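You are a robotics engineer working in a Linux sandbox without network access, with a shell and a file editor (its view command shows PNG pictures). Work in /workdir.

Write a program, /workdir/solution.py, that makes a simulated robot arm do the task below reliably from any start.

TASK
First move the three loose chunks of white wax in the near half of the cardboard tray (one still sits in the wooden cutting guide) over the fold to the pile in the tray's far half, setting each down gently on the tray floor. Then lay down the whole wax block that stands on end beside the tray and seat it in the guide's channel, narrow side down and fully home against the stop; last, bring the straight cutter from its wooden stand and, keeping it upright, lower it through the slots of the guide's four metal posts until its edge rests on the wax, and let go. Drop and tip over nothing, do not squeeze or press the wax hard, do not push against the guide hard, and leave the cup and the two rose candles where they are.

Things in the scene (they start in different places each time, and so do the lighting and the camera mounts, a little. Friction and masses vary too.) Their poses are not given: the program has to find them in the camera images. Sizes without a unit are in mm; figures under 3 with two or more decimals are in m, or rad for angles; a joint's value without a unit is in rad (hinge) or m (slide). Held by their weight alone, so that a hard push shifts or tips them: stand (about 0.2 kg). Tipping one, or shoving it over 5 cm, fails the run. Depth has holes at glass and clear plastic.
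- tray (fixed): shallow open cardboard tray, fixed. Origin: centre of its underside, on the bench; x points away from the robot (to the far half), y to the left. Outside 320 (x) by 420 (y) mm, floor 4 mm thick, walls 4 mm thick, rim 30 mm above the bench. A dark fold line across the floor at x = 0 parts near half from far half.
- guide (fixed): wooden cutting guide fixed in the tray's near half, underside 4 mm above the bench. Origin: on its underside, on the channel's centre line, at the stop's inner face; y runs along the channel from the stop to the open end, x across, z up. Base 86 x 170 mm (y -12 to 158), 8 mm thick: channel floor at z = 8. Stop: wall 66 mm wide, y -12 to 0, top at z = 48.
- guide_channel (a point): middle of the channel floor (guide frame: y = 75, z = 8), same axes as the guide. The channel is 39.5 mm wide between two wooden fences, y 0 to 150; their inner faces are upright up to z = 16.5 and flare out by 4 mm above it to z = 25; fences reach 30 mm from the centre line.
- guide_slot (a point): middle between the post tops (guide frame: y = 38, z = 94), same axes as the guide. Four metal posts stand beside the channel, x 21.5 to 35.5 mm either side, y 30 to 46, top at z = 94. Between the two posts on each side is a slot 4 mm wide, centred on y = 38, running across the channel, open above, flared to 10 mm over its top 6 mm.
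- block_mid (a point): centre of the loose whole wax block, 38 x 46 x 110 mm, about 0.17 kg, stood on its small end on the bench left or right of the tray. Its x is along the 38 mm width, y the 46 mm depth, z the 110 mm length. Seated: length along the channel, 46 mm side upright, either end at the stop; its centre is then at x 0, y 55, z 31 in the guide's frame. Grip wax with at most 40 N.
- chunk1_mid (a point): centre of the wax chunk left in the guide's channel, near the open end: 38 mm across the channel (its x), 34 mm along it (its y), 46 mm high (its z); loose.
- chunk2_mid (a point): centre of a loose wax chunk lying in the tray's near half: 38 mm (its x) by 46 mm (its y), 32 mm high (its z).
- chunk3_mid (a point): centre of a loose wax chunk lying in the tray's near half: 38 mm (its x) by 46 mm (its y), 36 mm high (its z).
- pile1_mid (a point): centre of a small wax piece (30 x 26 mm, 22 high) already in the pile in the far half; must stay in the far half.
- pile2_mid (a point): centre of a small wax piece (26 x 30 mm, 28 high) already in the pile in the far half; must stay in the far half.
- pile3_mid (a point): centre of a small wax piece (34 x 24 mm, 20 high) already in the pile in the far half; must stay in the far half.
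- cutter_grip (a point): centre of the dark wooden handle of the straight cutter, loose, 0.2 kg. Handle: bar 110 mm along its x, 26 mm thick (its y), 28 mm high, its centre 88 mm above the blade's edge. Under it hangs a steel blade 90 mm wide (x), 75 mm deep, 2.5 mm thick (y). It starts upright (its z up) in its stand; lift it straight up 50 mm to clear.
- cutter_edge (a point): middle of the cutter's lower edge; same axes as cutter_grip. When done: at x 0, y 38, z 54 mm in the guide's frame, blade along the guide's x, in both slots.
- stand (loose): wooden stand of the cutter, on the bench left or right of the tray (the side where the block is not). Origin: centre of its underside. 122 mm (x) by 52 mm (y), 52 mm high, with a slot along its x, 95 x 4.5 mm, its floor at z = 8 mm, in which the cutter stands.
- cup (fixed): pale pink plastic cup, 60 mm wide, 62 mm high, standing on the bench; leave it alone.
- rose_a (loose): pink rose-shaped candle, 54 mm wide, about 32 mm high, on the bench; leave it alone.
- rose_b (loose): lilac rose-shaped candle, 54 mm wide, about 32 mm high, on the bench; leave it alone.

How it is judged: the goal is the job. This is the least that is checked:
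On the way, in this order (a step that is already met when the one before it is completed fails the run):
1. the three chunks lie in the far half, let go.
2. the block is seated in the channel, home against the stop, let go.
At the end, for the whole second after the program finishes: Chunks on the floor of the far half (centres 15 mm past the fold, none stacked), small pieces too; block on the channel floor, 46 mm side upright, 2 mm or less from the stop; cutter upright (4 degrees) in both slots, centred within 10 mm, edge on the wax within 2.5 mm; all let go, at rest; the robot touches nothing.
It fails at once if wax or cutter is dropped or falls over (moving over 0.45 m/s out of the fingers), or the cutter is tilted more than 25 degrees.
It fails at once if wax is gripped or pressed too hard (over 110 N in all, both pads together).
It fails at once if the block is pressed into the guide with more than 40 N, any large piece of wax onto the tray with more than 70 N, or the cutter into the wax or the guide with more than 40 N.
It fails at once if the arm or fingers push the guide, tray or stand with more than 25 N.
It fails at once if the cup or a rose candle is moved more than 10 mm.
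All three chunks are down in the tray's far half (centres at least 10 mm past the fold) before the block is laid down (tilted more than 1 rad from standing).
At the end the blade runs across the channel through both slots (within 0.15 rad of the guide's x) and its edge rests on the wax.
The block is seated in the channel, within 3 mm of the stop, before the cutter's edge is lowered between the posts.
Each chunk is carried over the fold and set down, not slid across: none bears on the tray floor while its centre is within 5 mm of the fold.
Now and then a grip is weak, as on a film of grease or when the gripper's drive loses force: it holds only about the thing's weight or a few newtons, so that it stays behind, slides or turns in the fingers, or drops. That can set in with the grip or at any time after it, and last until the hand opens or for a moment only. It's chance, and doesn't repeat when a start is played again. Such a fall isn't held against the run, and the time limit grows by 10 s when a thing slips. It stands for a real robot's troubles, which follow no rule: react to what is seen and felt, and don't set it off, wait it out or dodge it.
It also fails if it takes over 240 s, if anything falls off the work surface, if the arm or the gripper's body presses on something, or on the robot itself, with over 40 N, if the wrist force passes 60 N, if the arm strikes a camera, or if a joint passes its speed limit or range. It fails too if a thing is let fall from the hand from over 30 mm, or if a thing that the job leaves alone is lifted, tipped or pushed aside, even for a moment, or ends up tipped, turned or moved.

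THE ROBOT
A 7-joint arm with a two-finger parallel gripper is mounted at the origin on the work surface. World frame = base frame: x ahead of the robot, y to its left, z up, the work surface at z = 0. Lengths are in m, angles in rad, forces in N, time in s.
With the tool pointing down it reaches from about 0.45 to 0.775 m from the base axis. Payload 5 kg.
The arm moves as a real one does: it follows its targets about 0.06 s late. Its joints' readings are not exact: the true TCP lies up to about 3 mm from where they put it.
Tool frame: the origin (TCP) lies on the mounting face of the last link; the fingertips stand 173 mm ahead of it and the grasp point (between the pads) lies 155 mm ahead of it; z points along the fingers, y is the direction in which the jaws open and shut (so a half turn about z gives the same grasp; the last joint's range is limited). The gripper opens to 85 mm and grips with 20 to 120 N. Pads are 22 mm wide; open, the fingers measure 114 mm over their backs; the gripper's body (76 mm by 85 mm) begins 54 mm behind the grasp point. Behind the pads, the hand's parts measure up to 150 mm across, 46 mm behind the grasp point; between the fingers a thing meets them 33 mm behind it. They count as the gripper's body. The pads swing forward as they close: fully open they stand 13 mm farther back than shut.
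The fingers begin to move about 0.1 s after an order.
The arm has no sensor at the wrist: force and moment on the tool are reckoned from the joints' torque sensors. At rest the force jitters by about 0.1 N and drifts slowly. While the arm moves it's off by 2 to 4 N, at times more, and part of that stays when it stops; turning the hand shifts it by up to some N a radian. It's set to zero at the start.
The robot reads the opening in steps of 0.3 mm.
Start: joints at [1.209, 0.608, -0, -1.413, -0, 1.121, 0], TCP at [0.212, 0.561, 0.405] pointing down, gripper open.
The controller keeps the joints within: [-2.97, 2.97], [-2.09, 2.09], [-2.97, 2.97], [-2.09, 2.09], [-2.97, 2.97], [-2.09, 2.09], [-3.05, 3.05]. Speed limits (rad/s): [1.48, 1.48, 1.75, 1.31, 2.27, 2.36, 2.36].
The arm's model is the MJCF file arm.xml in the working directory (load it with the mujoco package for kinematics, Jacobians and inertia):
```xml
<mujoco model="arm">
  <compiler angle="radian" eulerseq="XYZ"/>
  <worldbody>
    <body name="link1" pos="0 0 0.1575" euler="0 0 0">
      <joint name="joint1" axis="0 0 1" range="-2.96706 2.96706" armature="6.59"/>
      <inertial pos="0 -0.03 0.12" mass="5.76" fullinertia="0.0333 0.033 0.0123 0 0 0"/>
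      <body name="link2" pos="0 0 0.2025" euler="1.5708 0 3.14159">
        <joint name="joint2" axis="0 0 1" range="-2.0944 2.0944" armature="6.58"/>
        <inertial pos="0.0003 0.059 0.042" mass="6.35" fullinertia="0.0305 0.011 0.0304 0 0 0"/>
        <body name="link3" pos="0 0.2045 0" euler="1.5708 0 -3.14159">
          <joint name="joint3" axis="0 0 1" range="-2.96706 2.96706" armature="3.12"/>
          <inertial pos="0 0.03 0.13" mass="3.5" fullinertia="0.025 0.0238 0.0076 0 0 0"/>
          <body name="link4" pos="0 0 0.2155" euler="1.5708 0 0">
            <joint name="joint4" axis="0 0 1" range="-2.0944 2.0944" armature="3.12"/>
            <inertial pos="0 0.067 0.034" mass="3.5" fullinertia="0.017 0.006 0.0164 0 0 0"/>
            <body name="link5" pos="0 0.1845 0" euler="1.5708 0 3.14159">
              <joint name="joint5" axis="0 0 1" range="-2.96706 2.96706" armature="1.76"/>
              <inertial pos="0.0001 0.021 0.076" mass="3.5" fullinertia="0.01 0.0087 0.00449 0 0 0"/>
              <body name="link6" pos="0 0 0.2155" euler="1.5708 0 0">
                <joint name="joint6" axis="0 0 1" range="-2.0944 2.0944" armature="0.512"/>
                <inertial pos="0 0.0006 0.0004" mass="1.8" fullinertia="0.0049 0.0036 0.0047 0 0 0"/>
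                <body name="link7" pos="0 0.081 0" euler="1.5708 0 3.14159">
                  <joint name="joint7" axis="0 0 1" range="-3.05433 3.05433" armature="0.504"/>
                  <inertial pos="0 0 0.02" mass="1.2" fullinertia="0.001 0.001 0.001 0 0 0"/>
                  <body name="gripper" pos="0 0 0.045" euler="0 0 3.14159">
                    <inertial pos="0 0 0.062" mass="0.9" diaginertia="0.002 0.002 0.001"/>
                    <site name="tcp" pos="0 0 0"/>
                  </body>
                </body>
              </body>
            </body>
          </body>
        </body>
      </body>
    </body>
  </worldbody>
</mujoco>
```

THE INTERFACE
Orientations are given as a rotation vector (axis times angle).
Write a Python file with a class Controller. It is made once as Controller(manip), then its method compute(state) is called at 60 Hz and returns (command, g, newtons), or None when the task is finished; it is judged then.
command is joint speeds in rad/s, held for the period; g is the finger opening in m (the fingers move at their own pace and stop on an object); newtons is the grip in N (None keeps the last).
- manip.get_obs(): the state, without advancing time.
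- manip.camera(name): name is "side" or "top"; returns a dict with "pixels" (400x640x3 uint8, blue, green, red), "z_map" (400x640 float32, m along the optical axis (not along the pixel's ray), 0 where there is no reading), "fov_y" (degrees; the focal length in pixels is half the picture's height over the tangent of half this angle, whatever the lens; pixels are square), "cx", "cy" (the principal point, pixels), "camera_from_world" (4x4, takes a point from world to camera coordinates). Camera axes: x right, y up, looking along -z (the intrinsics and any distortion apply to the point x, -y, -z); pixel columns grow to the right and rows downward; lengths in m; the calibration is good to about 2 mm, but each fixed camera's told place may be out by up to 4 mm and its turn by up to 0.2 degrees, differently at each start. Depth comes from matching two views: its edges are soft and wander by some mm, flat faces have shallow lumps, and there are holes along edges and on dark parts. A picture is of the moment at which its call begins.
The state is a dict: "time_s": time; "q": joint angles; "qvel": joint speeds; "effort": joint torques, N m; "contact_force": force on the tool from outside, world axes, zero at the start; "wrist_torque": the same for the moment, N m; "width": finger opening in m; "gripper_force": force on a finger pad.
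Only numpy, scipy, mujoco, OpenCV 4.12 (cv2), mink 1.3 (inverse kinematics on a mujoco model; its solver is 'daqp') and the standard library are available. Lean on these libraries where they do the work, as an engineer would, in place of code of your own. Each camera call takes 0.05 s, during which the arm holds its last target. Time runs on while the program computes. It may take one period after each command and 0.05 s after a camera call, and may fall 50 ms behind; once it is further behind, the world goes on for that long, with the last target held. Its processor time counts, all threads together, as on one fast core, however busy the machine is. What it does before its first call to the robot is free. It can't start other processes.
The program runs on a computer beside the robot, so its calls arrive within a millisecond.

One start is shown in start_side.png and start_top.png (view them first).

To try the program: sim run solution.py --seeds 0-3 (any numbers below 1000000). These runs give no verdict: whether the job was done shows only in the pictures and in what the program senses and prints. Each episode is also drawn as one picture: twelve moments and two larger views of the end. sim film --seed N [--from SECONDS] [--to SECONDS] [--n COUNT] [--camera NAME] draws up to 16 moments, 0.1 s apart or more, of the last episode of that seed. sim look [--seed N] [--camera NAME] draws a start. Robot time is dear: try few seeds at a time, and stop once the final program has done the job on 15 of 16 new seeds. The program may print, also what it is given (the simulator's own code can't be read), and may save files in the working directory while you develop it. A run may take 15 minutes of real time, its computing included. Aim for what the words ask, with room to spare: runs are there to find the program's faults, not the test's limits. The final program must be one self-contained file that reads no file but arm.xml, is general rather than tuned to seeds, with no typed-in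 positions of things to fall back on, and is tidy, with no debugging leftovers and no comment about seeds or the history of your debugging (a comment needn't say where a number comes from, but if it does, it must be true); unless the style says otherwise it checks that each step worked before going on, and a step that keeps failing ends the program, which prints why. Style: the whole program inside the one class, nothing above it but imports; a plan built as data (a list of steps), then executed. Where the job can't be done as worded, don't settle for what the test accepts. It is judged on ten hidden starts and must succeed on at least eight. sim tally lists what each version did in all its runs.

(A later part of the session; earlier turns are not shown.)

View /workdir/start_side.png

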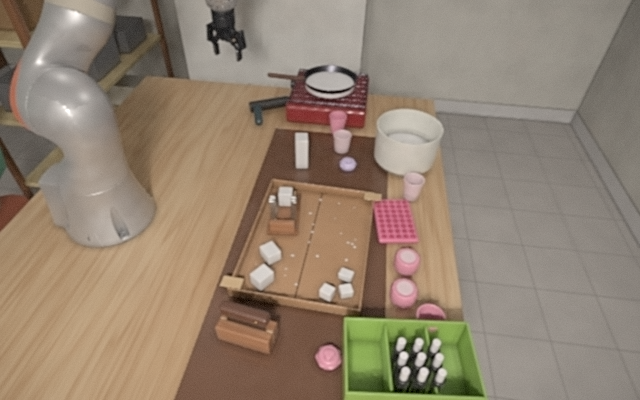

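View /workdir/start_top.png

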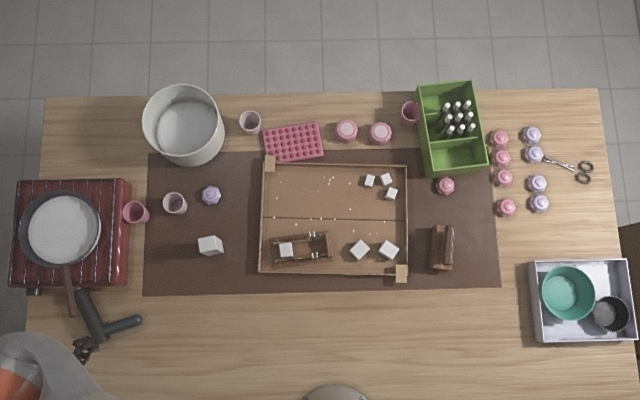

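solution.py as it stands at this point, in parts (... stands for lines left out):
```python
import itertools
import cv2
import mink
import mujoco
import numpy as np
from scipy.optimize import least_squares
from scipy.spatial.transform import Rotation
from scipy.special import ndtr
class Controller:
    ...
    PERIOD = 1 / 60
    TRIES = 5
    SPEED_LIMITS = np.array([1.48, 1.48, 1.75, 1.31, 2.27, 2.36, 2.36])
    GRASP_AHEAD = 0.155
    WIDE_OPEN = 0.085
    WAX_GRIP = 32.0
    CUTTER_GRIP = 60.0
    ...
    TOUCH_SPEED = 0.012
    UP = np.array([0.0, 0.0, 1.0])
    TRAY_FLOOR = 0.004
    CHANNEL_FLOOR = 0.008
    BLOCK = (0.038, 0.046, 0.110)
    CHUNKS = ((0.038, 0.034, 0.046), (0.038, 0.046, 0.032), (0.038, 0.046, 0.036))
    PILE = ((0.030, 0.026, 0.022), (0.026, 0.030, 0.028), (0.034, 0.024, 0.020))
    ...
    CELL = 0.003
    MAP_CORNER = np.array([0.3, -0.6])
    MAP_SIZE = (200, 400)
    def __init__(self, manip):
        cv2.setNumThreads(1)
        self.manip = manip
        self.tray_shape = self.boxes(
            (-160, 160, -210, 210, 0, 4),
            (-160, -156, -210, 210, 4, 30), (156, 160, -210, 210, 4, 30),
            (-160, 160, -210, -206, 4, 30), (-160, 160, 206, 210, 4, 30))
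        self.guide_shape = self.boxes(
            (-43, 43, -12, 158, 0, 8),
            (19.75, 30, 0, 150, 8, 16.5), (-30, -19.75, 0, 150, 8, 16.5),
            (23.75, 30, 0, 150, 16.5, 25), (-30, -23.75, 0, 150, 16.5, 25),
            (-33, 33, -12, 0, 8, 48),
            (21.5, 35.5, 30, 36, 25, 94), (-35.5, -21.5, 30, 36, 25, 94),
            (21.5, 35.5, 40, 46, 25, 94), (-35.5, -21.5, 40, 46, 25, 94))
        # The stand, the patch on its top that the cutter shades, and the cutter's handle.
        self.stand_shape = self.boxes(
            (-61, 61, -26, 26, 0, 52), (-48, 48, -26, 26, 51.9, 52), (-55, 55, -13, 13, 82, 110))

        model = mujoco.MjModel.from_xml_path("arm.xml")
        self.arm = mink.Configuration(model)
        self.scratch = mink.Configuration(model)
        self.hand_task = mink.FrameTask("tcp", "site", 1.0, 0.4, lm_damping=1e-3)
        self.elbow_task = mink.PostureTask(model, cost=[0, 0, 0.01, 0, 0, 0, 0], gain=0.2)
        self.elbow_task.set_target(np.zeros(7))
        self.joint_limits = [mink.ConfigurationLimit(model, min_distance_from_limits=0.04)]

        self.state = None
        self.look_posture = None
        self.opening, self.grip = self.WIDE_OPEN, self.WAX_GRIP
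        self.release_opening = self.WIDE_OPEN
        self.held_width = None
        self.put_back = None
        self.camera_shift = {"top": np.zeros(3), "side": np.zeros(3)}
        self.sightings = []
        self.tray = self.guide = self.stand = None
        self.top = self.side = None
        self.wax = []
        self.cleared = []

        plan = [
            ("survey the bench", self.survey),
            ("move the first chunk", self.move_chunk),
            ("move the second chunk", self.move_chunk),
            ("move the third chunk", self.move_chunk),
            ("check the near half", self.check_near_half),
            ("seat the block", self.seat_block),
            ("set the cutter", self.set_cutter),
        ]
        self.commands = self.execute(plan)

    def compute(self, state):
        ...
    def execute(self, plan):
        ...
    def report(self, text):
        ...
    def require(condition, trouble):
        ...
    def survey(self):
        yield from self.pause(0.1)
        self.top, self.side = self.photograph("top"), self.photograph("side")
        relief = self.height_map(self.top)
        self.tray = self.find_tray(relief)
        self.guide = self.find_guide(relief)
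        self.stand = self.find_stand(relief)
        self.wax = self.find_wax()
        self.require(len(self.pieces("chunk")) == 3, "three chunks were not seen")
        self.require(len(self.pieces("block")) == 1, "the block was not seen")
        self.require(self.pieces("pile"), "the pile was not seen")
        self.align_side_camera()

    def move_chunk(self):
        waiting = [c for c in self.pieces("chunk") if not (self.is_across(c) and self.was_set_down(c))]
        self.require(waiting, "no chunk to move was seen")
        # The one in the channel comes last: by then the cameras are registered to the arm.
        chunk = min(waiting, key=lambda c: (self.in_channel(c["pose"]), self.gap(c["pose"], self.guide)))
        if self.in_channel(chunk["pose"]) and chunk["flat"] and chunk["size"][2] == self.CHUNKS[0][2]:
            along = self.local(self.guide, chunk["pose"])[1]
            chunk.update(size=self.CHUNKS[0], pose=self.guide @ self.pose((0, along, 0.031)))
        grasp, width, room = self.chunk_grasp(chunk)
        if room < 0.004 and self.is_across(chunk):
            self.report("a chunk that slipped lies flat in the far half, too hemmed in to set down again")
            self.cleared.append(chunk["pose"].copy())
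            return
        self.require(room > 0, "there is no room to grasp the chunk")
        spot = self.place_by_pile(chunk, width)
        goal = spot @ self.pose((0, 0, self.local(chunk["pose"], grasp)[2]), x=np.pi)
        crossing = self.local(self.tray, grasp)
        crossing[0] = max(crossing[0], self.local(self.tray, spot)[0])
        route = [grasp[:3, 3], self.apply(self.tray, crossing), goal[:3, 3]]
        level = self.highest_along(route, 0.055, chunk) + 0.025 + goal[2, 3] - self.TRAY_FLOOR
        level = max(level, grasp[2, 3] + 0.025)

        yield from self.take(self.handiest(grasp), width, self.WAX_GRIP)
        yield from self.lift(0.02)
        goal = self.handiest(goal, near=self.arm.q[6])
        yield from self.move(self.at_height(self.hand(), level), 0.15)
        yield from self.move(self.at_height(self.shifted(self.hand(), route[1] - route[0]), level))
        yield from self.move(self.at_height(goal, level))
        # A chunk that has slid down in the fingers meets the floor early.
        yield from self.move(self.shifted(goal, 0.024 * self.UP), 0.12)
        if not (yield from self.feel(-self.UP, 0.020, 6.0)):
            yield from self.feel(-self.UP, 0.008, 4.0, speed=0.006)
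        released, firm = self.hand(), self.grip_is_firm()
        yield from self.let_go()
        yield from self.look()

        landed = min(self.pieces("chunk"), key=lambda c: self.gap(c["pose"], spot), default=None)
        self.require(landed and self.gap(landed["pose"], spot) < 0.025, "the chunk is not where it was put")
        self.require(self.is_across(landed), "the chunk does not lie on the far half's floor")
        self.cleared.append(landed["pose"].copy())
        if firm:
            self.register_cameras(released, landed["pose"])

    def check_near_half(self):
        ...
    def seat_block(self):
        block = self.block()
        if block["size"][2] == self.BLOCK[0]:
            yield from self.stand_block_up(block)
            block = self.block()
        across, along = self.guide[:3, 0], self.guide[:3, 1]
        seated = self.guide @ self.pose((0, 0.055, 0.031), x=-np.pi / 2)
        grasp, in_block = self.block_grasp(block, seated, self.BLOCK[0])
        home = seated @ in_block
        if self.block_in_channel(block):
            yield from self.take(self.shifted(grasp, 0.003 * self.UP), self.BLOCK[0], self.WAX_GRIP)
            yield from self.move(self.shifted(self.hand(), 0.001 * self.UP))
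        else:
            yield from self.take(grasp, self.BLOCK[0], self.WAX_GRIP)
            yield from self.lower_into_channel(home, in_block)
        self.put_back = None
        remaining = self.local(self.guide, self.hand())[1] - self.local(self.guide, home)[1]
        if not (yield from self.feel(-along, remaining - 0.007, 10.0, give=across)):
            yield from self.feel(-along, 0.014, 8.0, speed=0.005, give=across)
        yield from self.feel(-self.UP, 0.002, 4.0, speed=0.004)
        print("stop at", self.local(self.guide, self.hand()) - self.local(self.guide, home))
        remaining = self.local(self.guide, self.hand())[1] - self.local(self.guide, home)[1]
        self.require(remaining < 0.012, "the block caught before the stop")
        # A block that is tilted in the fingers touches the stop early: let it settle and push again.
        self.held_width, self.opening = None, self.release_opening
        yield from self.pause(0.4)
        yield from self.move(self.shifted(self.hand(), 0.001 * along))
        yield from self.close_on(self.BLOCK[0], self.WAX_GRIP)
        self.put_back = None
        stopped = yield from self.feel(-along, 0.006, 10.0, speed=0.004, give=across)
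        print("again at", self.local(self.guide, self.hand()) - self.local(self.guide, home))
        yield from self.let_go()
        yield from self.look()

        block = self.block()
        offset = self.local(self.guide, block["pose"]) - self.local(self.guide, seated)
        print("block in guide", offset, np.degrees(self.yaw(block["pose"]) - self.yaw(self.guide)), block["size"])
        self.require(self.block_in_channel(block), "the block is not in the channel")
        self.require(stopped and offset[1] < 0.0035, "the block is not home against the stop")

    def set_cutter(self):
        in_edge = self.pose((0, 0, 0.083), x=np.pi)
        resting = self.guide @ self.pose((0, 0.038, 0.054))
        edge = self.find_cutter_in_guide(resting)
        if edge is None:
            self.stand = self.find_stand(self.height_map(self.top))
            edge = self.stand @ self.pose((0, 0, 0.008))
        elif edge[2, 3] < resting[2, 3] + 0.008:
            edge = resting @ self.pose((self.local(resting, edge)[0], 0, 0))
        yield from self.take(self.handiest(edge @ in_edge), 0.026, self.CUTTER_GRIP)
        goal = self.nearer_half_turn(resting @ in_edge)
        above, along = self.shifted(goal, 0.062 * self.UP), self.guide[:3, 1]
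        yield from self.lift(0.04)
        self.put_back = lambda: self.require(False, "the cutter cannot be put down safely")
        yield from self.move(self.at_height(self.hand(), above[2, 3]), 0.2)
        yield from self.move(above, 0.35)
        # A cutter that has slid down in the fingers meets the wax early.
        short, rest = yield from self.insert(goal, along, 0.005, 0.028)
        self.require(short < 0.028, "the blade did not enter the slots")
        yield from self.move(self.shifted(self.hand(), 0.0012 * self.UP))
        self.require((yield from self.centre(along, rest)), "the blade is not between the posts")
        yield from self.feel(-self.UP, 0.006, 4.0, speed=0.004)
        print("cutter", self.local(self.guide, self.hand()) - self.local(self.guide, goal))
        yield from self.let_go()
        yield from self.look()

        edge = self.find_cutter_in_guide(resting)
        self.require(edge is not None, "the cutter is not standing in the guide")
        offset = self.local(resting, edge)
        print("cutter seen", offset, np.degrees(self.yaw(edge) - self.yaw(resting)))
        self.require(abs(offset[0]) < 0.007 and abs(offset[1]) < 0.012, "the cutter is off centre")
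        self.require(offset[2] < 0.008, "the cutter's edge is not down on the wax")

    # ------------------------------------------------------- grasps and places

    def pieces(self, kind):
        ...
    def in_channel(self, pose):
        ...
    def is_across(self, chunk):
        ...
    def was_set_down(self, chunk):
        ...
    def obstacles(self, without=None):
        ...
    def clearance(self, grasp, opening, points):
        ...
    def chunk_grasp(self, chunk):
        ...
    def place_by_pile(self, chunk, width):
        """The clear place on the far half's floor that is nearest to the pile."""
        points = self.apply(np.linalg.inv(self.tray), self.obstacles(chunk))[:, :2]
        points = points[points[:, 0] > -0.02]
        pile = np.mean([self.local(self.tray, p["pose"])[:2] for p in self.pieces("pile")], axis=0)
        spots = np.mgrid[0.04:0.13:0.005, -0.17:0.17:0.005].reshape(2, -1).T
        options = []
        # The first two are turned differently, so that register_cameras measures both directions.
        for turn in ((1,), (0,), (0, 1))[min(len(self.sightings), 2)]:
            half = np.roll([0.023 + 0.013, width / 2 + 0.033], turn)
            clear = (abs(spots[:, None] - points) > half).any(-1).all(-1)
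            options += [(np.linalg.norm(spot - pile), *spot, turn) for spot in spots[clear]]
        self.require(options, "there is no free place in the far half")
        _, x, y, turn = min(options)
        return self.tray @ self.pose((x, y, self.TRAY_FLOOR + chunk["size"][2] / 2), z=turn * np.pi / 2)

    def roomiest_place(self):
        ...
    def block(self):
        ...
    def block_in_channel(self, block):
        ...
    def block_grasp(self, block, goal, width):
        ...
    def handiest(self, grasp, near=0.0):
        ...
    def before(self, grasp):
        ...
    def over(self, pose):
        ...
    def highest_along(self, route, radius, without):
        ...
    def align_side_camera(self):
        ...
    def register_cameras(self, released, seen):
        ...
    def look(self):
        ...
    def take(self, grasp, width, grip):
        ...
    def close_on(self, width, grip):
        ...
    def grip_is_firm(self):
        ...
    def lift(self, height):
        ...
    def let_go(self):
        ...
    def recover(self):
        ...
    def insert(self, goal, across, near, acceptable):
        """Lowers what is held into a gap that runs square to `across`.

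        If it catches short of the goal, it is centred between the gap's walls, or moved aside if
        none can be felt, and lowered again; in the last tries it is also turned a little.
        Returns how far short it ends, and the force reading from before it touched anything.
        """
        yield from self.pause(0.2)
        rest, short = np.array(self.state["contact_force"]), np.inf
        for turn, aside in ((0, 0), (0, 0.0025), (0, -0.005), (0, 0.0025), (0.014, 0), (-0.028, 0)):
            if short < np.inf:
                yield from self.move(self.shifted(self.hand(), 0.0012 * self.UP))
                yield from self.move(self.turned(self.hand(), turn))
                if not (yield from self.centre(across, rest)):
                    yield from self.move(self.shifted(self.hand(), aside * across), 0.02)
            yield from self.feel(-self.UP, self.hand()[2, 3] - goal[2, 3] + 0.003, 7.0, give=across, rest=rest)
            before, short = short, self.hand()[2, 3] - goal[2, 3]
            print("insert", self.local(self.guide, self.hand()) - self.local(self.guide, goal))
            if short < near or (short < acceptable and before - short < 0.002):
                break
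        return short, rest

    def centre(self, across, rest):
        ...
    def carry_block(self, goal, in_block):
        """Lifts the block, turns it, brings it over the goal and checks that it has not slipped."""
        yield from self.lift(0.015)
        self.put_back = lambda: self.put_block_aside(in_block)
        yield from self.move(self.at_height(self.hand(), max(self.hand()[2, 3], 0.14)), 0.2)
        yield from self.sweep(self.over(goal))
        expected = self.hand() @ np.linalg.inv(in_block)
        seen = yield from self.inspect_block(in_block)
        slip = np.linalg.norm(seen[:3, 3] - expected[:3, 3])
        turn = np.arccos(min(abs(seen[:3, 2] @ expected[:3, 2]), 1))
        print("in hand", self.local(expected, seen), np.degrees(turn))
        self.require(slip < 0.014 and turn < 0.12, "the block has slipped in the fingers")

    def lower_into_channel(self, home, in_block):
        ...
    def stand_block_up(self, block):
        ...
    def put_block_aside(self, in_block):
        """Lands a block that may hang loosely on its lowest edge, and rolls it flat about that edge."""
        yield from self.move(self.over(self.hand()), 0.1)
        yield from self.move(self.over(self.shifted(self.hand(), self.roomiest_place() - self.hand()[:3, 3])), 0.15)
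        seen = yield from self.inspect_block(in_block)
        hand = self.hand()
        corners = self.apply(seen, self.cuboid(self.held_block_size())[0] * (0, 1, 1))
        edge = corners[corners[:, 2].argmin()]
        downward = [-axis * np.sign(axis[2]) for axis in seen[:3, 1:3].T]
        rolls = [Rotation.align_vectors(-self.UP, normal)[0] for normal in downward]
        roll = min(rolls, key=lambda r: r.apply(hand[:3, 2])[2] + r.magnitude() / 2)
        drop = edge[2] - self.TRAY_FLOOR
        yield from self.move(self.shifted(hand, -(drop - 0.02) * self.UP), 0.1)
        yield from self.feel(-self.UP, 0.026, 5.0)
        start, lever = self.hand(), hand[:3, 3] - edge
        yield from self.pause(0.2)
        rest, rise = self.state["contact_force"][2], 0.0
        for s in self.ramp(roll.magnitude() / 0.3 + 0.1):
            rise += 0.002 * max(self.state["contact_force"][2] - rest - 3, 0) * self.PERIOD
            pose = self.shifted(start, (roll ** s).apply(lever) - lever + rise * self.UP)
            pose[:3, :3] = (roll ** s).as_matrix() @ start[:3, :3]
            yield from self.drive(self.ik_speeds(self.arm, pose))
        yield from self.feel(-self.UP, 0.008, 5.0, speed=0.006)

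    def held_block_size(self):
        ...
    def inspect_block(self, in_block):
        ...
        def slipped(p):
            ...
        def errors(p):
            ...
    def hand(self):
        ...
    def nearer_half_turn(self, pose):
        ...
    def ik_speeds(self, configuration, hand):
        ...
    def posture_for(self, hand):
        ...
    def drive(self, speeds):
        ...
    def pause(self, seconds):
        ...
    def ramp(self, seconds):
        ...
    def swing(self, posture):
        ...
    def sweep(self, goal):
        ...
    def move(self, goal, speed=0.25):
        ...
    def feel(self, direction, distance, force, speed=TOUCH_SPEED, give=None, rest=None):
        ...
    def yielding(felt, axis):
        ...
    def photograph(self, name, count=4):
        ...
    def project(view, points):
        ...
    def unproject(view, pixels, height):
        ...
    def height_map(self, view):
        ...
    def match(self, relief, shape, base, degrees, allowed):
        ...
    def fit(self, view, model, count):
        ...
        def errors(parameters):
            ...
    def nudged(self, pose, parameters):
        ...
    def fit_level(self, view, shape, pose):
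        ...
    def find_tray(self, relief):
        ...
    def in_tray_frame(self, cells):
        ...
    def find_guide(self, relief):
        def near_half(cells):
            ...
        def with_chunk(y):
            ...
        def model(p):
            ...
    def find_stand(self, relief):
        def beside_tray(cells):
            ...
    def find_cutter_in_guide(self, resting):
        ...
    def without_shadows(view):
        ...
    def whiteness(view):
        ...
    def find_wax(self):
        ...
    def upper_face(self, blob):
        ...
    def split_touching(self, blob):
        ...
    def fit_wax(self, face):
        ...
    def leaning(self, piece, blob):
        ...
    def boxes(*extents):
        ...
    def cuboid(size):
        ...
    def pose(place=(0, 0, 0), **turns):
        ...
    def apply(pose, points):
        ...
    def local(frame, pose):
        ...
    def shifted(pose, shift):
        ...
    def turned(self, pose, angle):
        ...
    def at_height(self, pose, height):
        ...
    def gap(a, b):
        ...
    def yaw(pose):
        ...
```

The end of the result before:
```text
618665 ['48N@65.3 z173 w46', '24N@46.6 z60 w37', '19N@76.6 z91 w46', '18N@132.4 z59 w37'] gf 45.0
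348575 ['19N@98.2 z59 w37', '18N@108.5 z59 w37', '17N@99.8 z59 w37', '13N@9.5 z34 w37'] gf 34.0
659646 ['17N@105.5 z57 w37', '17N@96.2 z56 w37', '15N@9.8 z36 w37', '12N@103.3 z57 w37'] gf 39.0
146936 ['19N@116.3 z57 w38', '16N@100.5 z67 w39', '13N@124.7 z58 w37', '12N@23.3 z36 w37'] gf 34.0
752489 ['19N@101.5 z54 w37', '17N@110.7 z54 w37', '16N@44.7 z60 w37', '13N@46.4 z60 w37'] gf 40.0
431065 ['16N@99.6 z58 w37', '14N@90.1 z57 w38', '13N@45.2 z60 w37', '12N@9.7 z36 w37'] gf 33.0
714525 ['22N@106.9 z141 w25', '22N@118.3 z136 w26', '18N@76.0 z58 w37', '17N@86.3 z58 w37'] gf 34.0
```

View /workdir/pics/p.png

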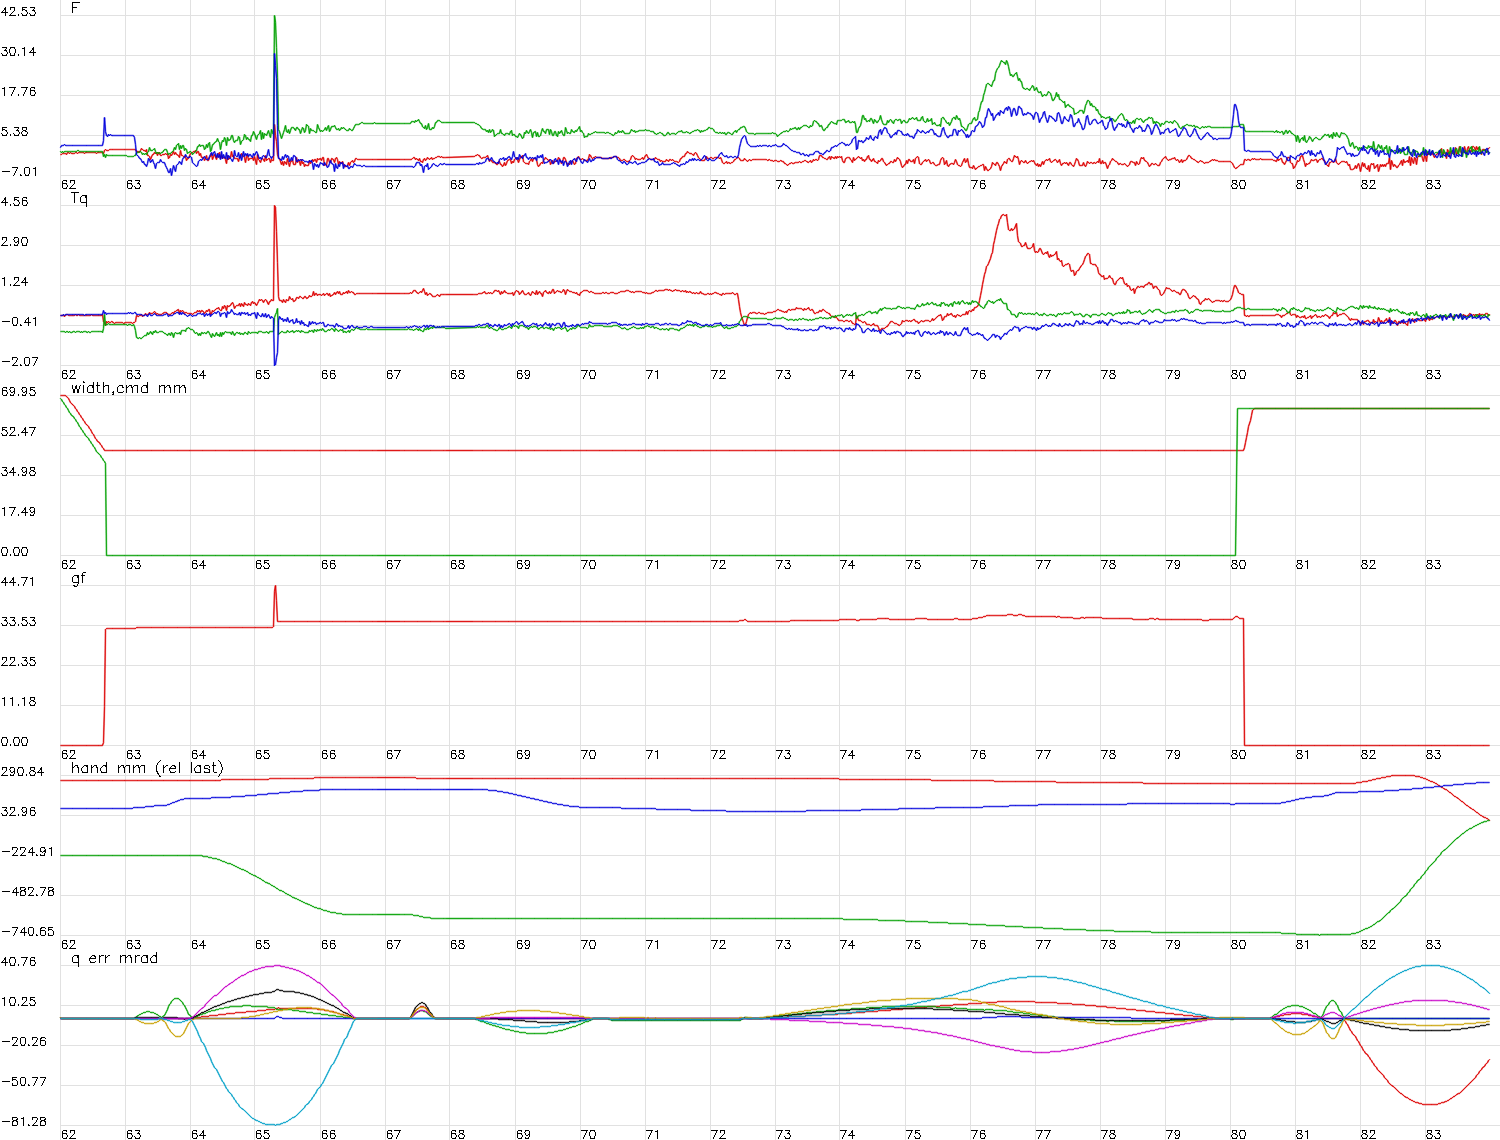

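```bash
cd /workdir; python - <<'E'
exec(open('dev/ed.py').read())
import re
rep("        yield from self.move(self.at_height(self.hand(), max(self.hand()[2, 3], 0.14)), 0.2)\n","        yield from self.move(self.over(self.hand()), 0.2)\n")
rep('''        yield from self.move(self.over(self.shifted(self.hand(), self.roomiest_place() - self.hand()[:3, 3])), 0.15)
''','''        place = self.roomiest_place()
        yield from self.move(self.over(self.shifted(self.hand(), place - self.hand()[:3, 3])), 0.15)
''')
sec("        roll = min(rolls","        yield from self.feel(-self.UP, 0.026",'''        # The shorter roll is better, unless it would leave the hand lying nearly level.
        roll = min(rolls, key=lambda r: (r.apply(hand[:3, 2])[2] > -0.45, r.magnitude()))
        shift = place - edge - roll.apply(seen[:3, 3] - edge) * (1, 1, 0)
        yield from self.move(self.over(self.shifted(hand, shift)), 0.15)
        yield from self.move(self.shifted(hand, shift + 0.02 * self.UP), 0.1)
''')
rep('''            yield from self.feel(-self.UP, self.hand()[2, 3] - goal[2, 3] + 0.003, 7.0, give=across, rest=rest)
''','''            for stop, speed in ((0.006, self.TOUCH_SPEED), (-0.003, 0.005)):
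                if (yield from self.feel(-self.UP, self.hand()[2, 3] - goal[2, 3] - stop, 7.0, speed, across, rest)):
                    break
''')
rep("0.062 * self.UP","0.070 * self.UP")
rep('''        yield from self.look()

    def insert''','''        if self.stand is not None:
            yield from self.look()

    def insert''')
rep('''        self.align_side_camera()
''','''        self.pile = np.mean([self.local(self.tray, p["pose"])[:2] for p in self.pieces("pile")], axis=0)
        self.align_side_camera()
''')
rep('''        pile = np.mean([self.local(self.tray, p["pose"])[:2] for p in self.pieces("pile")], axis=0)
        spots''','''        spots''')
rep("spot - pile)","spot - self.pile)")
rep("self.tray = self.guide = self.stand = None","self.tray = self.guide = self.stand = self.pile = None")
s=re.sub(r'\n +print\("[^\n]*','',s)
rep('''"the block is not home against the stop")
''','''"the block is not home against the stop")
        self.report(f"the block is on the stop by touch, {1000 * offset[1]:+.1f} mm by eye")
''')
rep('''"the cutter's edge is not down on the wax")
''','''"the cutter's edge is not down on the wax")
        self.report(f"the cutter came to rest {1000 * short:+.1f} mm from the wax's expected height, "
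                    f"{1000 * offset[0]:+.1f} mm off centre by eye")
''')
save()
E
cat solution.py | sed -n 1,640p; awk 'length>120' solution.py
```

```text
import itertools

import cv2
import mink
import mujoco
import numpy as np
from scipy.optimize import least_squares
from scipy.spatial.transform import Rotation
from scipy.special import ndtr


class Controller:
    """Clears the wax chunks, seats the wax block in the guide and sets the cutter on it.

    The job is a list of steps. Each step is a generator that yields one command per
    period, checks its own result and raises RuntimeError if it did not work; it is then
    tried again from a fresh look at the scene.

    Poses are 4x4 matrices. A shape is an array of boxes, each given by its eight corners.
    """

    PERIOD = 1 / 60
    TRIES = 5
    SPEED_LIMITS = np.array([1.48, 1.48, 1.75, 1.31, 2.27, 2.36, 2.36])
    GRASP_AHEAD = 0.155
    WIDE_OPEN = 0.085
    WAX_GRIP = 32.0
    CUTTER_GRIP = 60.0
    # The arm is stiff: faster than this, a touch becomes a knock before it can be answered.
    TOUCH_SPEED = 0.012
    UP = np.array([0.0, 0.0, 1.0])

    TRAY_FLOOR = 0.004
    CHANNEL_FLOOR = 0.008
    BLOCK = (0.038, 0.046, 0.110)
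    CHUNKS = ((0.038, 0.034, 0.046), (0.038, 0.046, 0.032), (0.038, 0.046, 0.036))
    PILE = ((0.030, 0.026, 0.022), (0.026, 0.030, 0.028), (0.034, 0.024, 0.020))

    # The height map covers the part of the bench that the arm can reach.
    CELL = 0.003
    MAP_CORNER = np.array([0.3, -0.6])
    MAP_SIZE = (200, 400)

    def __init__(self, manip):
        cv2.setNumThreads(1)
        self.manip = manip
        self.tray_shape = self.boxes(
            (-160, 160, -210, 210, 0, 4),
            (-160, -156, -210, 210, 4, 30), (156, 160, -210, 210, 4, 30),
            (-160, 160, -210, -206, 4, 30), (-160, 160, 206, 210, 4, 30))
        self.guide_shape = self.boxes(
            (-43, 43, -12, 158, 0, 8),
            (19.75, 30, 0, 150, 8, 16.5), (-30, -19.75, 0, 150, 8, 16.5),
            (23.75, 30, 0, 150, 16.5, 25), (-30, -23.75, 0, 150, 16.5, 25),
            (-33, 33, -12, 0, 8, 48),
            (21.5, 35.5, 30, 36, 25, 94), (-35.5, -21.5, 30, 36, 25, 94),
            (21.5, 35.5, 40, 46, 25, 94), (-35.5, -21.5, 40, 46, 25, 94))
        # The stand, the patch on its top that the cutter shades, and the cutter's handle.
        self.stand_shape = self.boxes(
            (-61, 61, -26, 26, 0, 52), (-48, 48, -26, 26, 51.9, 52), (-55, 55, -13, 13, 82, 110))

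        model = mujoco.MjModel.from_xml_path("arm.xml")
        self.arm = mink.Configuration(model)
        self.scratch = mink.Configuration(model)
        self.hand_task = mink.FrameTask("tcp", "site", 1.0, 0.4, lm_damping=1e-3)
        self.elbow_task = mink.PostureTask(model, cost=[0, 0, 0.01, 0, 0, 0, 0], gain=0.2)
        self.elbow_task.set_target(np.zeros(7))
        self.joint_limits = [mink.ConfigurationLimit(model, min_distance_from_limits=0.04)]

        self.state = None
        self.look_posture = None
        self.opening, self.grip = self.WIDE_OPEN, self.WAX_GRIP
        self.release_opening = self.WIDE_OPEN
        self.held_width = None
        self.put_back = None
        self.camera_shift = {"top": np.zeros(3), "side": np.zeros(3)}
        self.sightings = []
        self.tray = self.guide = self.stand = self.pile = None
        self.top = self.side = None
        self.wax = []
        self.cleared = []

        plan = [
            ("survey the bench", self.survey),
            ("move the first chunk", self.move_chunk),
            ("move the second chunk", self.move_chunk),
            ("move the third chunk", self.move_chunk),
            ("check the near half", self.check_near_half),
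            ("seat the block", self.seat_block),
            ("set the cutter", self.set_cutter),
        ]
        self.commands = self.execute(plan)

    def compute(self, state):
        self.state = state
        speeds = next(self.commands, None)
        return None if speeds is None else (speeds, self.opening, self.grip)

    def execute(self, plan):
        self.look_posture = np.array(self.state["q"])
        self.arm.update(self.look_posture)
        for name, step in plan:
            for _ in range(self.TRIES):
                try:
                    yield from step()
                    self.report(f"{name}: done")
                    break
                except RuntimeError as trouble:
                    self.report(f"{name}: {trouble}")
                    try:
                        yield from self.recover()
                    except RuntimeError as trouble:
                        self.report(f"stopping: could not recover, {trouble}")
                        return
            else:
                self.report(f"stopping: could not {name} in {self.TRIES} tries")
                return
        self.report("job finished")

    def report(self, text):
        print(f"{self.state['time_s']:6.1f} s  {text}")

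    @staticmethod
    def require(condition, trouble):
        if not condition:
            raise RuntimeError(trouble)

    # ------------------------------------------------------------------ steps

    def survey(self):
        yield from self.pause(0.1)
        self.top, self.side = self.photograph("top"), self.photograph("side")
        relief = self.height_map(self.top)
        self.tray = self.find_tray(relief)
        self.guide = self.find_guide(relief)
        self.stand = self.find_stand(relief)
        self.wax = self.find_wax()
        self.require(len(self.pieces("chunk")) == 3, "three chunks were not seen")
        self.require(len(self.pieces("block")) == 1, "the block was not seen")
        self.require(self.pieces("pile"), "the pile was not seen")
        self.pile = np.mean([self.local(self.tray, p["pose"])[:2] for p in self.pieces("pile")], axis=0)
        self.align_side_camera()

    def move_chunk(self):
        waiting = [c for c in self.pieces("chunk") if not (self.is_across(c) and self.was_set_down(c))]
        self.require(waiting, "no chunk to move was seen")
        # The one in the channel comes last: by then the cameras are registered to the arm.
        chunk = min(waiting, key=lambda c: (self.in_channel(c["pose"]), self.gap(c["pose"], self.guide)))
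        if self.in_channel(chunk["pose"]) and chunk["flat"] and chunk["size"][2] == self.CHUNKS[0][2]:
            along = self.local(self.guide, chunk["pose"])[1]
            chunk.update(size=self.CHUNKS[0], pose=self.guide @ self.pose((0, along, 0.031)))
        grasp, width, room = self.chunk_grasp(chunk)
        if room < 0.004 and self.is_across(chunk):
            self.report("a chunk that slipped lies flat in the far half, too hemmed in to set down again")
            self.cleared.append(chunk["pose"].copy())
            return
        self.require(room > 0, "there is no room to grasp the chunk")
        spot = self.place_by_pile(chunk, width)
        goal = spot @ self.pose((0, 0, self.local(chunk["pose"], grasp)[2]), x=np.pi)
        crossing = self.local(self.tray, grasp)
        crossing[0] = max(crossing[0], self.local(self.tray, spot)[0])
        route = [grasp[:3, 3], self.apply(self.tray, crossing), goal[:3, 3]]
        level = self.highest_along(route, 0.055, chunk) + 0.025 + goal[2, 3] - self.TRAY_FLOOR
        level = max(level, grasp[2, 3] + 0.025)

        yield from self.take(self.handiest(grasp), width, self.WAX_GRIP)
        yield from self.lift(0.02)
        goal = self.handiest(goal, near=self.arm.q[6])
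        yield from self.move(self.at_height(self.hand(), level), 0.15)
        yield from self.move(self.at_height(self.shifted(self.hand(), route[1] - route[0]), level))
        yield from self.move(self.at_height(goal, level))
        # A chunk that has slid down in the fingers meets the floor early.
        yield from self.move(self.shifted(goal, 0.024 * self.UP), 0.12)
        if not (yield from self.feel(-self.UP, 0.020, 6.0)):
            yield from self.feel(-self.UP, 0.008, 4.0, speed=0.006)
        released, firm = self.hand(), self.grip_is_firm()
        yield from self.let_go()
        yield from self.look()

        landed = min(self.pieces("chunk"), key=lambda c: self.gap(c["pose"], spot), default=None)
        self.require(landed and self.gap(landed["pose"], spot) < 0.025, "the chunk is not where it was put")
        self.require(self.is_across(landed), "the chunk does not lie on the far half's floor")
        self.cleared.append(landed["pose"].copy())
        if firm:
            self.register_cameras(released, landed["pose"])

    def check_near_half(self):
        if not all(map(self.is_across, self.pieces("chunk"))):
            yield from self.move_chunk()
        self.require(all(map(self.is_across, self.pieces("chunk"))), "a chunk is not in the far half")

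    def seat_block(self):
        block = self.block()
        if block["size"][2] == self.BLOCK[0]:
            yield from self.stand_block_up(block)
            block = self.block()
        across, along = self.guide[:3, 0], self.guide[:3, 1]
        seated = self.guide @ self.pose((0, 0.055, 0.031), x=-np.pi / 2)
        grasp, in_block = self.block_grasp(block, seated, self.BLOCK[0])
        home = seated @ in_block
        if self.block_in_channel(block):
            yield from self.take(self.shifted(grasp, 0.003 * self.UP), self.BLOCK[0], self.WAX_GRIP)
            yield from self.move(self.shifted(self.hand(), 0.001 * self.UP))
        else:
            yield from self.take(grasp, self.BLOCK[0], self.WAX_GRIP)
            yield from self.lower_into_channel(home, in_block)
        self.put_back = None
        remaining = self.local(self.guide, self.hand())[1] - self.local(self.guide, home)[1]
        if not (yield from self.feel(-along, remaining - 0.007, 10.0, give=across)):
            yield from self.feel(-along, 0.014, 8.0, speed=0.005, give=across)
        yield from self.feel(-self.UP, 0.002, 4.0, speed=0.004)
        remaining = self.local(self.guide, self.hand())[1] - self.local(self.guide, home)[1]
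        self.require(remaining < 0.012, "the block caught before the stop")
        # A block that is tilted in the fingers touches the stop early: let it settle and push again.
        self.held_width, self.opening = None, self.release_opening
        yield from self.pause(0.4)
        yield from self.move(self.shifted(self.hand(), 0.001 * along))
        yield from self.close_on(self.BLOCK[0], self.WAX_GRIP)
        self.put_back = None
        stopped = yield from self.feel(-along, 0.006, 10.0, speed=0.004, give=across)
        yield from self.let_go()
        yield from self.look()

        block = self.block()
        offset = self.local(self.guide, block["pose"]) - self.local(self.guide, seated)
        self.require(self.block_in_channel(block), "the block is not in the channel")
        self.require(stopped and offset[1] < 0.0035, "the block is not home against the stop")
        self.report(f"the block is on the stop by touch, {1000 * offset[1]:+.1f} mm by eye")

    def set_cutter(self):
        in_edge = self.pose((0, 0, 0.083), x=np.pi)
        resting = self.guide @ self.pose((0, 0.038, 0.054))
        edge = self.find_cutter_in_guide(resting)
        if edge is None:
            self.stand = self.find_stand(self.height_map(self.top))
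            edge = self.stand @ self.pose((0, 0, 0.008))
        elif edge[2, 3] < resting[2, 3] + 0.008:
            edge = resting @ self.pose((self.local(resting, edge)[0], 0, 0))
        yield from self.take(self.handiest(edge @ in_edge), 0.026, self.CUTTER_GRIP)
        goal = self.nearer_half_turn(resting @ in_edge)
        above, along = self.shifted(goal, 0.070 * self.UP), self.guide[:3, 1]
        yield from self.lift(0.04)
        self.put_back = lambda: self.require(False, "the cutter cannot be put down safely")
        yield from self.move(self.at_height(self.hand(), above[2, 3]), 0.2)
        yield from self.move(above, 0.35)
        # A cutter that has slid down in the fingers meets the wax early.
        short, rest = yield from self.insert(goal, along, 0.005, 0.028)
        self.require(short < 0.028, "the blade did not enter the slots")
        yield from self.move(self.shifted(self.hand(), 0.0012 * self.UP))
        self.require((yield from self.centre(along, rest)), "the blade is not between the posts")
        yield from self.feel(-self.UP, 0.006, 4.0, speed=0.004)
        yield from self.let_go()
        yield from self.look()

        edge = self.find_cutter_in_guide(resting)
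        self.require(edge is not None, "the cutter is not standing in the guide")
        offset = self.local(resting, edge)
        self.require(abs(offset[0]) < 0.007 and abs(offset[1]) < 0.012, "the cutter is off centre")
        self.require(offset[2] < 0.008, "the cutter's edge is not down on the wax")
        self.report(f"the cutter came to rest {1000 * short:+.1f} mm from the wax's expected height, "
                    f"{1000 * offset[0]:+.1f} mm off centre by eye")

    # ------------------------------------------------------- grasps and places

    def pieces(self, kind):
        return [piece for piece in self.wax if piece["kind"] == kind]

    def in_channel(self, pose):
        x, y, _ = self.local(self.guide, pose)
        return abs(x) < 0.012 and 0 < y < 0.16

    def is_across(self, chunk):
        x, y, _ = self.local(self.tray, chunk["pose"])
        return chunk["flat"] and 0.02 < x < 0.16 and abs(y) < 0.21

    def was_set_down(self, chunk):
        return any(self.gap(chunk["pose"], spot) < 0.02 for spot in self.cleared)

    def obstacles(self, without=None):
        """Points on the upper faces of everything known, apart from one piece of wax."""
        shapes = [self.apply(self.tray, self.tray_shape[1:]), self.apply(self.guide, self.guide_shape),
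                  self.apply(self.stand, self.stand_shape)]
        shapes += [self.apply(p["pose"], self.cuboid(p["size"])) for p in self.wax if p is not without]
        points = []
        for corners in np.concatenate(shapes):
            sides = corners[5] - corners[1], corners[3] - corners[1]
            a, b = (np.linspace(0, 1, int(np.linalg.norm(s) / 0.008) + 2)[:, None] * s for s in sides)
            points.append((corners[1] + a[:, None] + b).reshape(-1, 3))
        return np.concatenate(points)

    def clearance(self, grasp, opening, points):
        """Least distance from the hand to the points."""
        finger = opening / 2 + 0.015
        parts = np.array([(0.011, finger, -0.019, 0.018), (0.019, finger + 0.012, -0.046, -0.019),
                          (0.038, 0.075, -0.3, -0.046)])
        x, y, z = self.apply(np.linalg.inv(grasp), points).T[..., None]
        outside = np.stack([abs(x) - parts[:, 0], abs(y) - parts[:, 1],
                            np.maximum(parts[:, 2] - z, z - parts[:, 3])])
        return (np.linalg.norm(np.maximum(outside, 0), axis=0) + np.minimum(outside.max(0), 0)).min()

    def chunk_grasp(self, chunk):
        """The grasp from above with the most room around it, the width that it spans, and that room."""
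        points = self.obstacles(chunk)
        top = chunk["size"][2] / 2
< truncated lines 305-369 >
...f all(q is not None for q in postures):
                    margin = (self.arm.model.jnt_range[:, 1] - np.abs(postures)).min()
                    travel = abs(postures[2] - postures[1]).max()
                    options.append((min(margin, 0.3) + 20 * min(room, 0.01) - 0.03 * travel, grasp, in_block))
            if options:
                return max(options, key=lambda option: option[0])[1:]
        raise RuntimeError("the block cannot be grasped where it is")

    def handiest(self, grasp, near=0.0):
        """Of a grasp and its half turn, the one that keeps the last joint nearer to an angle."""
        options = [(self.posture_for(self.before(g)), g) for g in (grasp, grasp @ self.pose(z=np.pi))]
        options = [(abs(q[6] - near), g) for q, g in options if q is not None and abs(q[6]) < 2.8]
        self.require(options, "the grasp is out of reach")
        return min(options, key=lambda option: option[0])[1]

    def before(self, grasp):
        """Where the approach to a grasp begins."""
        back = grasp @ self.pose((0, 0, -0.06))
        return self.at_height(back, max(back[2, 3] + 0.02, 0.16))

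    def over(self, pose):
        """High enough for the block to clear the posts even if it hangs from the fingers."""
        return self.at_height(pose, 0.20)

    def highest_along(self, route, radius, without):
        path = np.concatenate([np.linspace(a, b, 20) for a, b in itertools.pairwise(route)])
        points = self.obstacles(without)
        near = np.linalg.norm(points[:, None, :2] - path[:, :2], axis=-1).min(1) < radius
        return points[near, 2].max(initial=0.03)

    def align_side_camera(self):
        """Shifts the side camera so that it sees the loose chunks where the top camera does."""
        shifts = []
        for chunk in self.pieces("chunk"):
            if not self.in_channel(chunk["pose"]):
                seen = chunk["pose"]
                for _ in range(2):
                    seen, _ = self.fit_level(self.side, self.cuboid(chunk["size"]), seen)
                shifts.append(chunk["pose"][:3, 3] - seen[:3, 3])
        self.camera_shift["side"] += np.mean(shifts, axis=0)

    def register_cameras(self, released, seen):
        """Corrects the cameras' place: a released chunk lies midway between the pads."""
        axis, shift = released[:2, 1], self.camera_shift["top"]
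        self.sightings.append((*axis, axis @ (released[:2, 3] - seen[:2, 3] + shift[:2])))
        rows = np.vstack([self.sightings, 0.1 * np.eye(2, 3)])
        change = np.append(np.linalg.lstsq(rows[:, :2], rows[:, 2])[0], 0) - shift
        for name in self.camera_shift:
            self.camera_shift[name] += change
        for pose in [self.tray, self.guide, self.stand, *self.cleared, *(p["pose"] for p in self.wax)]:
            pose[:3, 3] += change

    # ----------------------------------------------------------------- skills

    def look(self):
        yield from self.swing(self.look_posture)
        yield from self.pause(0.1)
        self.top = self.photograph("top")
        self.wax = self.find_wax()

    def take(self, grasp, width, grip):
        """Approaches along the fingers and closes them on a thing of the given width."""
        self.opening = width + 0.024
        self.release_opening = width + 0.018
        yield from self.swing(self.posture_for(self.before(grasp)))
        yield from self.move(grasp @ self.pose((0, 0, -0.06)), 0.15)
        yield from self.move(grasp @ self.pose((0, 0, -0.028)), 0.08)
        blocked = yield from self.feel(grasp[:3, 2], 0.028, 8.0, speed=0.016)
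        self.require(not blocked, "the fingers met something on the way in")
        yield from self.close_on(width, grip)

    def close_on(self, width, grip):
        """Closes slowly on the thing, yielding sideways; opens and closes again if the grip is weak."""
        self.grip = grip
        for _ in range(3):
            pose, rest = self.hand(), np.array(self.state["contact_force"])
            for self.opening in np.r_[np.linspace(self.opening, width - 0.006, 45), np.zeros(24)]:
                velocity = self.yielding(self.state["contact_force"] - rest, pose[:3, 1])
                pose = self.shifted(pose, velocity * self.PERIOD)
                yield from self.drive(self.ik_speeds(self.arm, pose))
            self.require(abs(self.state["width"] - width) < 0.009, "the fingers did not close on it")
            if self.grip_is_firm():
                self.held_width = self.state["width"]
                self.put_back = lambda: self.feel(-self.UP, self.hand()[2, 3] - 0.024, 6.0)
                return
            self.report("the grip is weak; gripping again")
            self.opening = self.release_opening
            yield from self.pause(0.5)
        raise RuntimeError("the grip stays weak")

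    def grip_is_firm(self):
        return self.state["gripper_force"] > self.grip / 2

    def lift(self, height):
        """The first part of a lift, undone at once if the grip goes weak meanwhile."""
        start, weak = self.hand(), 0
        for s in self.ramp(height / 0.06):
            yield from self.drive(self.ik_speeds(self.arm, self.shifted(start, s * height * self.UP)))
            weak = 0 if self.grip_is_firm() else weak + 1
            if weak > 4:
                self.put_back = lambda: self.feel(-self.UP, s * height, 6.0)
                raise RuntimeError("the grip went weak")

    def let_go(self):
        self.held_width = self.put_back = None
        self.opening = self.release_opening
        yield from self.pause(0.5)
        yield from self.move(self.hand() @ self.pose((0, 0, -0.05)), 0.1)
        yield from self.move(self.at_height(self.hand(), max(self.hand()[2, 3] + 0.02, 0.18)), 0.2)

    def recover(self):
        """Puts down whatever is still held, lets go and has a fresh look."""
        if self.held_width is not None and self.put_back is not None:
            try:
                yield from self.put_back()
            except RuntimeError:
                if self.held_width is not None:
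                    raise
        if np.abs(self.arm.q - self.look_posture).max() > 0.01:
            yield from self.let_go()
        if self.stand is not None:
            yield from self.look()

    def insert(self, goal, across, near, acceptable):
        """Lowers what is held into a gap that runs square to `across`.

        If it catches short of the goal, it is centred between the gap's walls, or moved aside if
        none can be felt, and lowered again; in the last tries it is also turned a little.
        Returns how far short it ends, and the force reading from before it touched anything.
        """
        yield from self.pause(0.2)
        rest, short = np.array(self.state["contact_force"]), np.inf
        for turn, aside in ((0, 0), (0, 0.0025), (0, -0.005), (0, 0.0025), (0.014, 0), (-0.028, 0)):
            if short < np.inf:
                yield from self.move(self.shifted(self.hand(), 0.0012 * self.UP))
                yield from self.move(self.turned(self.hand(), turn))
                if not (yield from self.centre(across, rest)):
                    yield from self.move(self.shifted(self.hand(), aside * across), 0.02)
            for stop, speed in ((0.006, self.TOUCH_SPEED), (-0.003, 0.005)):
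                if (yield from self.feel(-self.UP, self.hand()[2, 3] - goal[2, 3] - stop, 7.0, speed, across, rest)):
                    break
            before, short = short, self.hand()[2, 3] - goal[2, 3]
            if short < near or (short < acceptable and before - short < 0.002):
                break
        return short, rest

    def centre(self, across, rest):
        """Feels for a wall on either side and stops midway. False, and back at the start, without two."""
        start, walls = self.hand(), []
        for side in (1, -1):
            travel = 0.007 - side * (self.hand()[:3, 3] - start[:3, 3]) @ across
            if (yield from self.feel(side * across, travel, 6.0, speed=0.005, rest=rest)):
                walls.append(self.hand()[:3, 3])
        found = len(walls) == 2
        yield from self.move(self.pose(np.mean(walls, axis=0) - start[:3, 3]) @ start if found else start, 0.02)
        return found

    def carry_block(self, goal, in_block):
        """Lifts the block, turns it, brings it over the goal and checks that it has not slipped."""
        yield from self.lift(0.015)
        self.put_back = lambda: self.put_block_aside(in_block)
        yield from self.move(self.over(self.hand()), 0.2)
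        yield from self.sweep(self.over(goal))
        expected = self.hand() @ np.linalg.inv(in_block)
        seen = yield from self.inspect_block(in_block)
        slip = np.linalg.norm(seen[:3, 3] - expected[:3, 3])
        turn = np.arccos(min(abs(seen[:3, 2] @ expected[:3, 2]), 1))
        self.require(slip < 0.014 and turn < 0.12, "the block has slipped in the fingers")

    def lower_into_channel(self, home, in_block):
        """The block goes in between the posts and the tray's wall, where the fences' flare guides it."""
        across, along = self.guide[:3, 0], self.guide[:3, 1]
        slant = along @ self.tray[:3, 1]
        wall = (np.copysign(0.206, slant) - self.local(self.tray, self.guide)[1]) / slant
        entry = self.shifted(home, min(0.058, (0.046 + wall - self.BLOCK[2]) / 2) * along)
        yield from self.carry_block(entry, in_block)
        # The hand hides the block's rear, so the aim is taken from its front half.
        expected = self.hand() @ np.linalg.inv(in_block) @ self.pose(x=np.pi / 2)
        seen, _ = self.fit_level(self.top, self.boxes((-19, 19, -55, 0, -23, 23)), expected)
        error = np.clip(self.local(expected, seen), (-0.005, -0.010, 0), (0.005, 0.010, 0))
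        entry = self.shifted(entry, -self.guide[:3, :3] @ error)
        yield from self.move(self.shifted(entry, 0.100 * self.UP), 0.15)
        blocked = yield from self.feel(-self.UP, 0.020, 7.0)
        self.require(not blocked, "the block met the posts")
        yield from self.move(self.shifted(entry, 0.032 * self.UP), 0.1)
        short, _ = yield from self.insert(entry, across, 0.003, 0.008)
        self.require(short < 0.008, "the block did not reach the channel floor")
        yield from self.move(self.shifted(self.hand(), 0.0012 * self.UP))

    def stand_block_up(self, block):
        """A block on its wide side cannot be gripped across its narrow one: stands it on end."""
        goal = self.pose(self.roomiest_place() + self.BLOCK[2] / 2 * self.UP, z=self.yaw(self.tray) + np.pi)
        grasp, in_block = self.block_grasp(block, goal, self.BLOCK[1])
        yield from self.take(grasp, self.BLOCK[1], self.WAX_GRIP)
        yield from self.carry_block(goal @ in_block, in_block)
        yield from self.move(self.shifted(goal @ in_block, 0.025 * self.UP), 0.12)
        yield from self.feel(-self.UP, 0.032, 6.0)
        yield from self.let_go()
        yield from self.look()

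    def put_block_aside(self, in_block):
        """Lands a block that may hang loosely on its lowest edge, and rolls it flat about that edge."""
        yield from self.move(self.over(self.hand()), 0.1)
        place = self.roomiest_place()
        yield from self.move(self.over(self.shifted(self.hand(), place - self.hand()[:3, 3])), 0.15)
        seen = yield from self.inspect_block(in_block)
        hand = self.hand()
        corners = self.apply(seen, self.cuboid(self.held_block_size())[0] * (0, 1, 1))
        edge = corners[corners[:, 2].argmin()]
        downward = [-axis * np.sign(axis[2]) for axis in seen[:3, 1:3].T]
        rolls = [Rotation.align_vectors(-self.UP, normal)[0] for normal in downward]
        # The shorter roll is better, unless it would leave the hand lying nearly level.
        roll = min(rolls, key=lambda r: (r.apply(hand[:3, 2])[2] > -0.45, r.magnitude()))
        shift = place - edge - roll.apply(seen[:3, 3] - edge) * (1, 1, 0)
        yield from self.move(self.over(self.shifted(hand, shift)), 0.15)
        yield from self.move(self.shifted(hand, shift + 0.02 * self.UP), 0.1)
        yield from self.feel(-self.UP, 0.026, 5.0)
        start, lever = self.hand(), hand[:3, 3] - edge
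        yield from self.pause(0.2)
        rest, rise = self.state["contact_force"][2], 0.0
        for s in self.ramp(roll.magnitude() / 0.3 + 0.1):
            rise += 0.002 * max(self.state["contact_force"][2] - rest - 3, 0) * self.PERIOD
            pose = self.shifted(start, (roll ** s).apply(lever) - lever + rise * self.UP)
            pose[:3, :3] = (roll ** s).as_matrix() @ start[:3, :3]
            yield from self.drive(self.ik_speeds(self.arm, pose))
        yield from self.feel(-self.UP, 0.008, 5.0, speed=0.006)

    def held_block_size(self):
        narrow, wide, length = self.BLOCK
        return (narrow, wide, length) if self.held_width < (narrow + wide) / 2 else (wide, narrow, length)

    def inspect_block(self, in_block):
        """The pose of the held block, from the white points that both cameras see around the fingers."""
        yield from self.pause(0.2)
        expected = self.hand() @ np.linalg.inv(in_block)
        points = []
        self.top, self.side = self.photograph("top", 3), self.photograph("side", 3)
        for view in (self.top, self.side):
            white = cv2.erode(np.uint8(self.whiteness(view)), np.ones((5, 5))) > 0
            white &= view["height"] > 0.06
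            points.append(self.unproject(view, white, view["height"][white]))
        points = np.concatenate(points)
        points = points[np.linalg.norm(points - self.hand()[:3, 3], axis=1) < 0.12]
        points = self.apply(np.linalg.inv(expected), points)
        points = points[abs(points[:, 0]) < 0.035]
        self.require(len(points) > 40, "the block was not seen in the fingers")
        half, pivot = np.array(self.held_block_size()) / 2, in_block[:3, 3]

        def slipped(p):
            return self.pose(pivot + (0, p[0], p[1]), x=p[2]) @ self.pose(-pivot)

        def errors(p):
            beyond = abs(self.apply(np.linalg.inv(slipped(p)), points)) - half
            surface = np.linalg.norm(np.maximum(beyond, 0), axis=1) + np.minimum(beyond.max(1), 0)
            return np.r_[surface, p[:2]]

        fits = [least_squares(errors, (0, 0, turn), loss="soft_l1", f_scale=0.003, x_scale=(0.01, 0.01, 0.2))
                for turn in np.linspace(-1.2, 1.2, 7)]
        return expected @ slipped(min(fits, key=lambda fit: fit.cost).x)

    # ----------------------------------------------------------------- motion

    def hand(self):
        """The commanded pose of the grasp point."""
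        tcp = self.arm.get_transform_frame_to_world("tcp", "site").as_matrix()
        return tcp @ self.pose((0, 0, self.GRASP_AHEAD))

    def nearer_half_turn(self, pose):
        return pose if pose[:3, 1] @ self.hand()[:3, 1] > 0 else pose @ self.pose(z=np.pi)

    def ik_speeds(self, configuration, hand):
        tcp = self.shifted(hand, -self.GRASP_AHEAD * hand[:3, 2])
```

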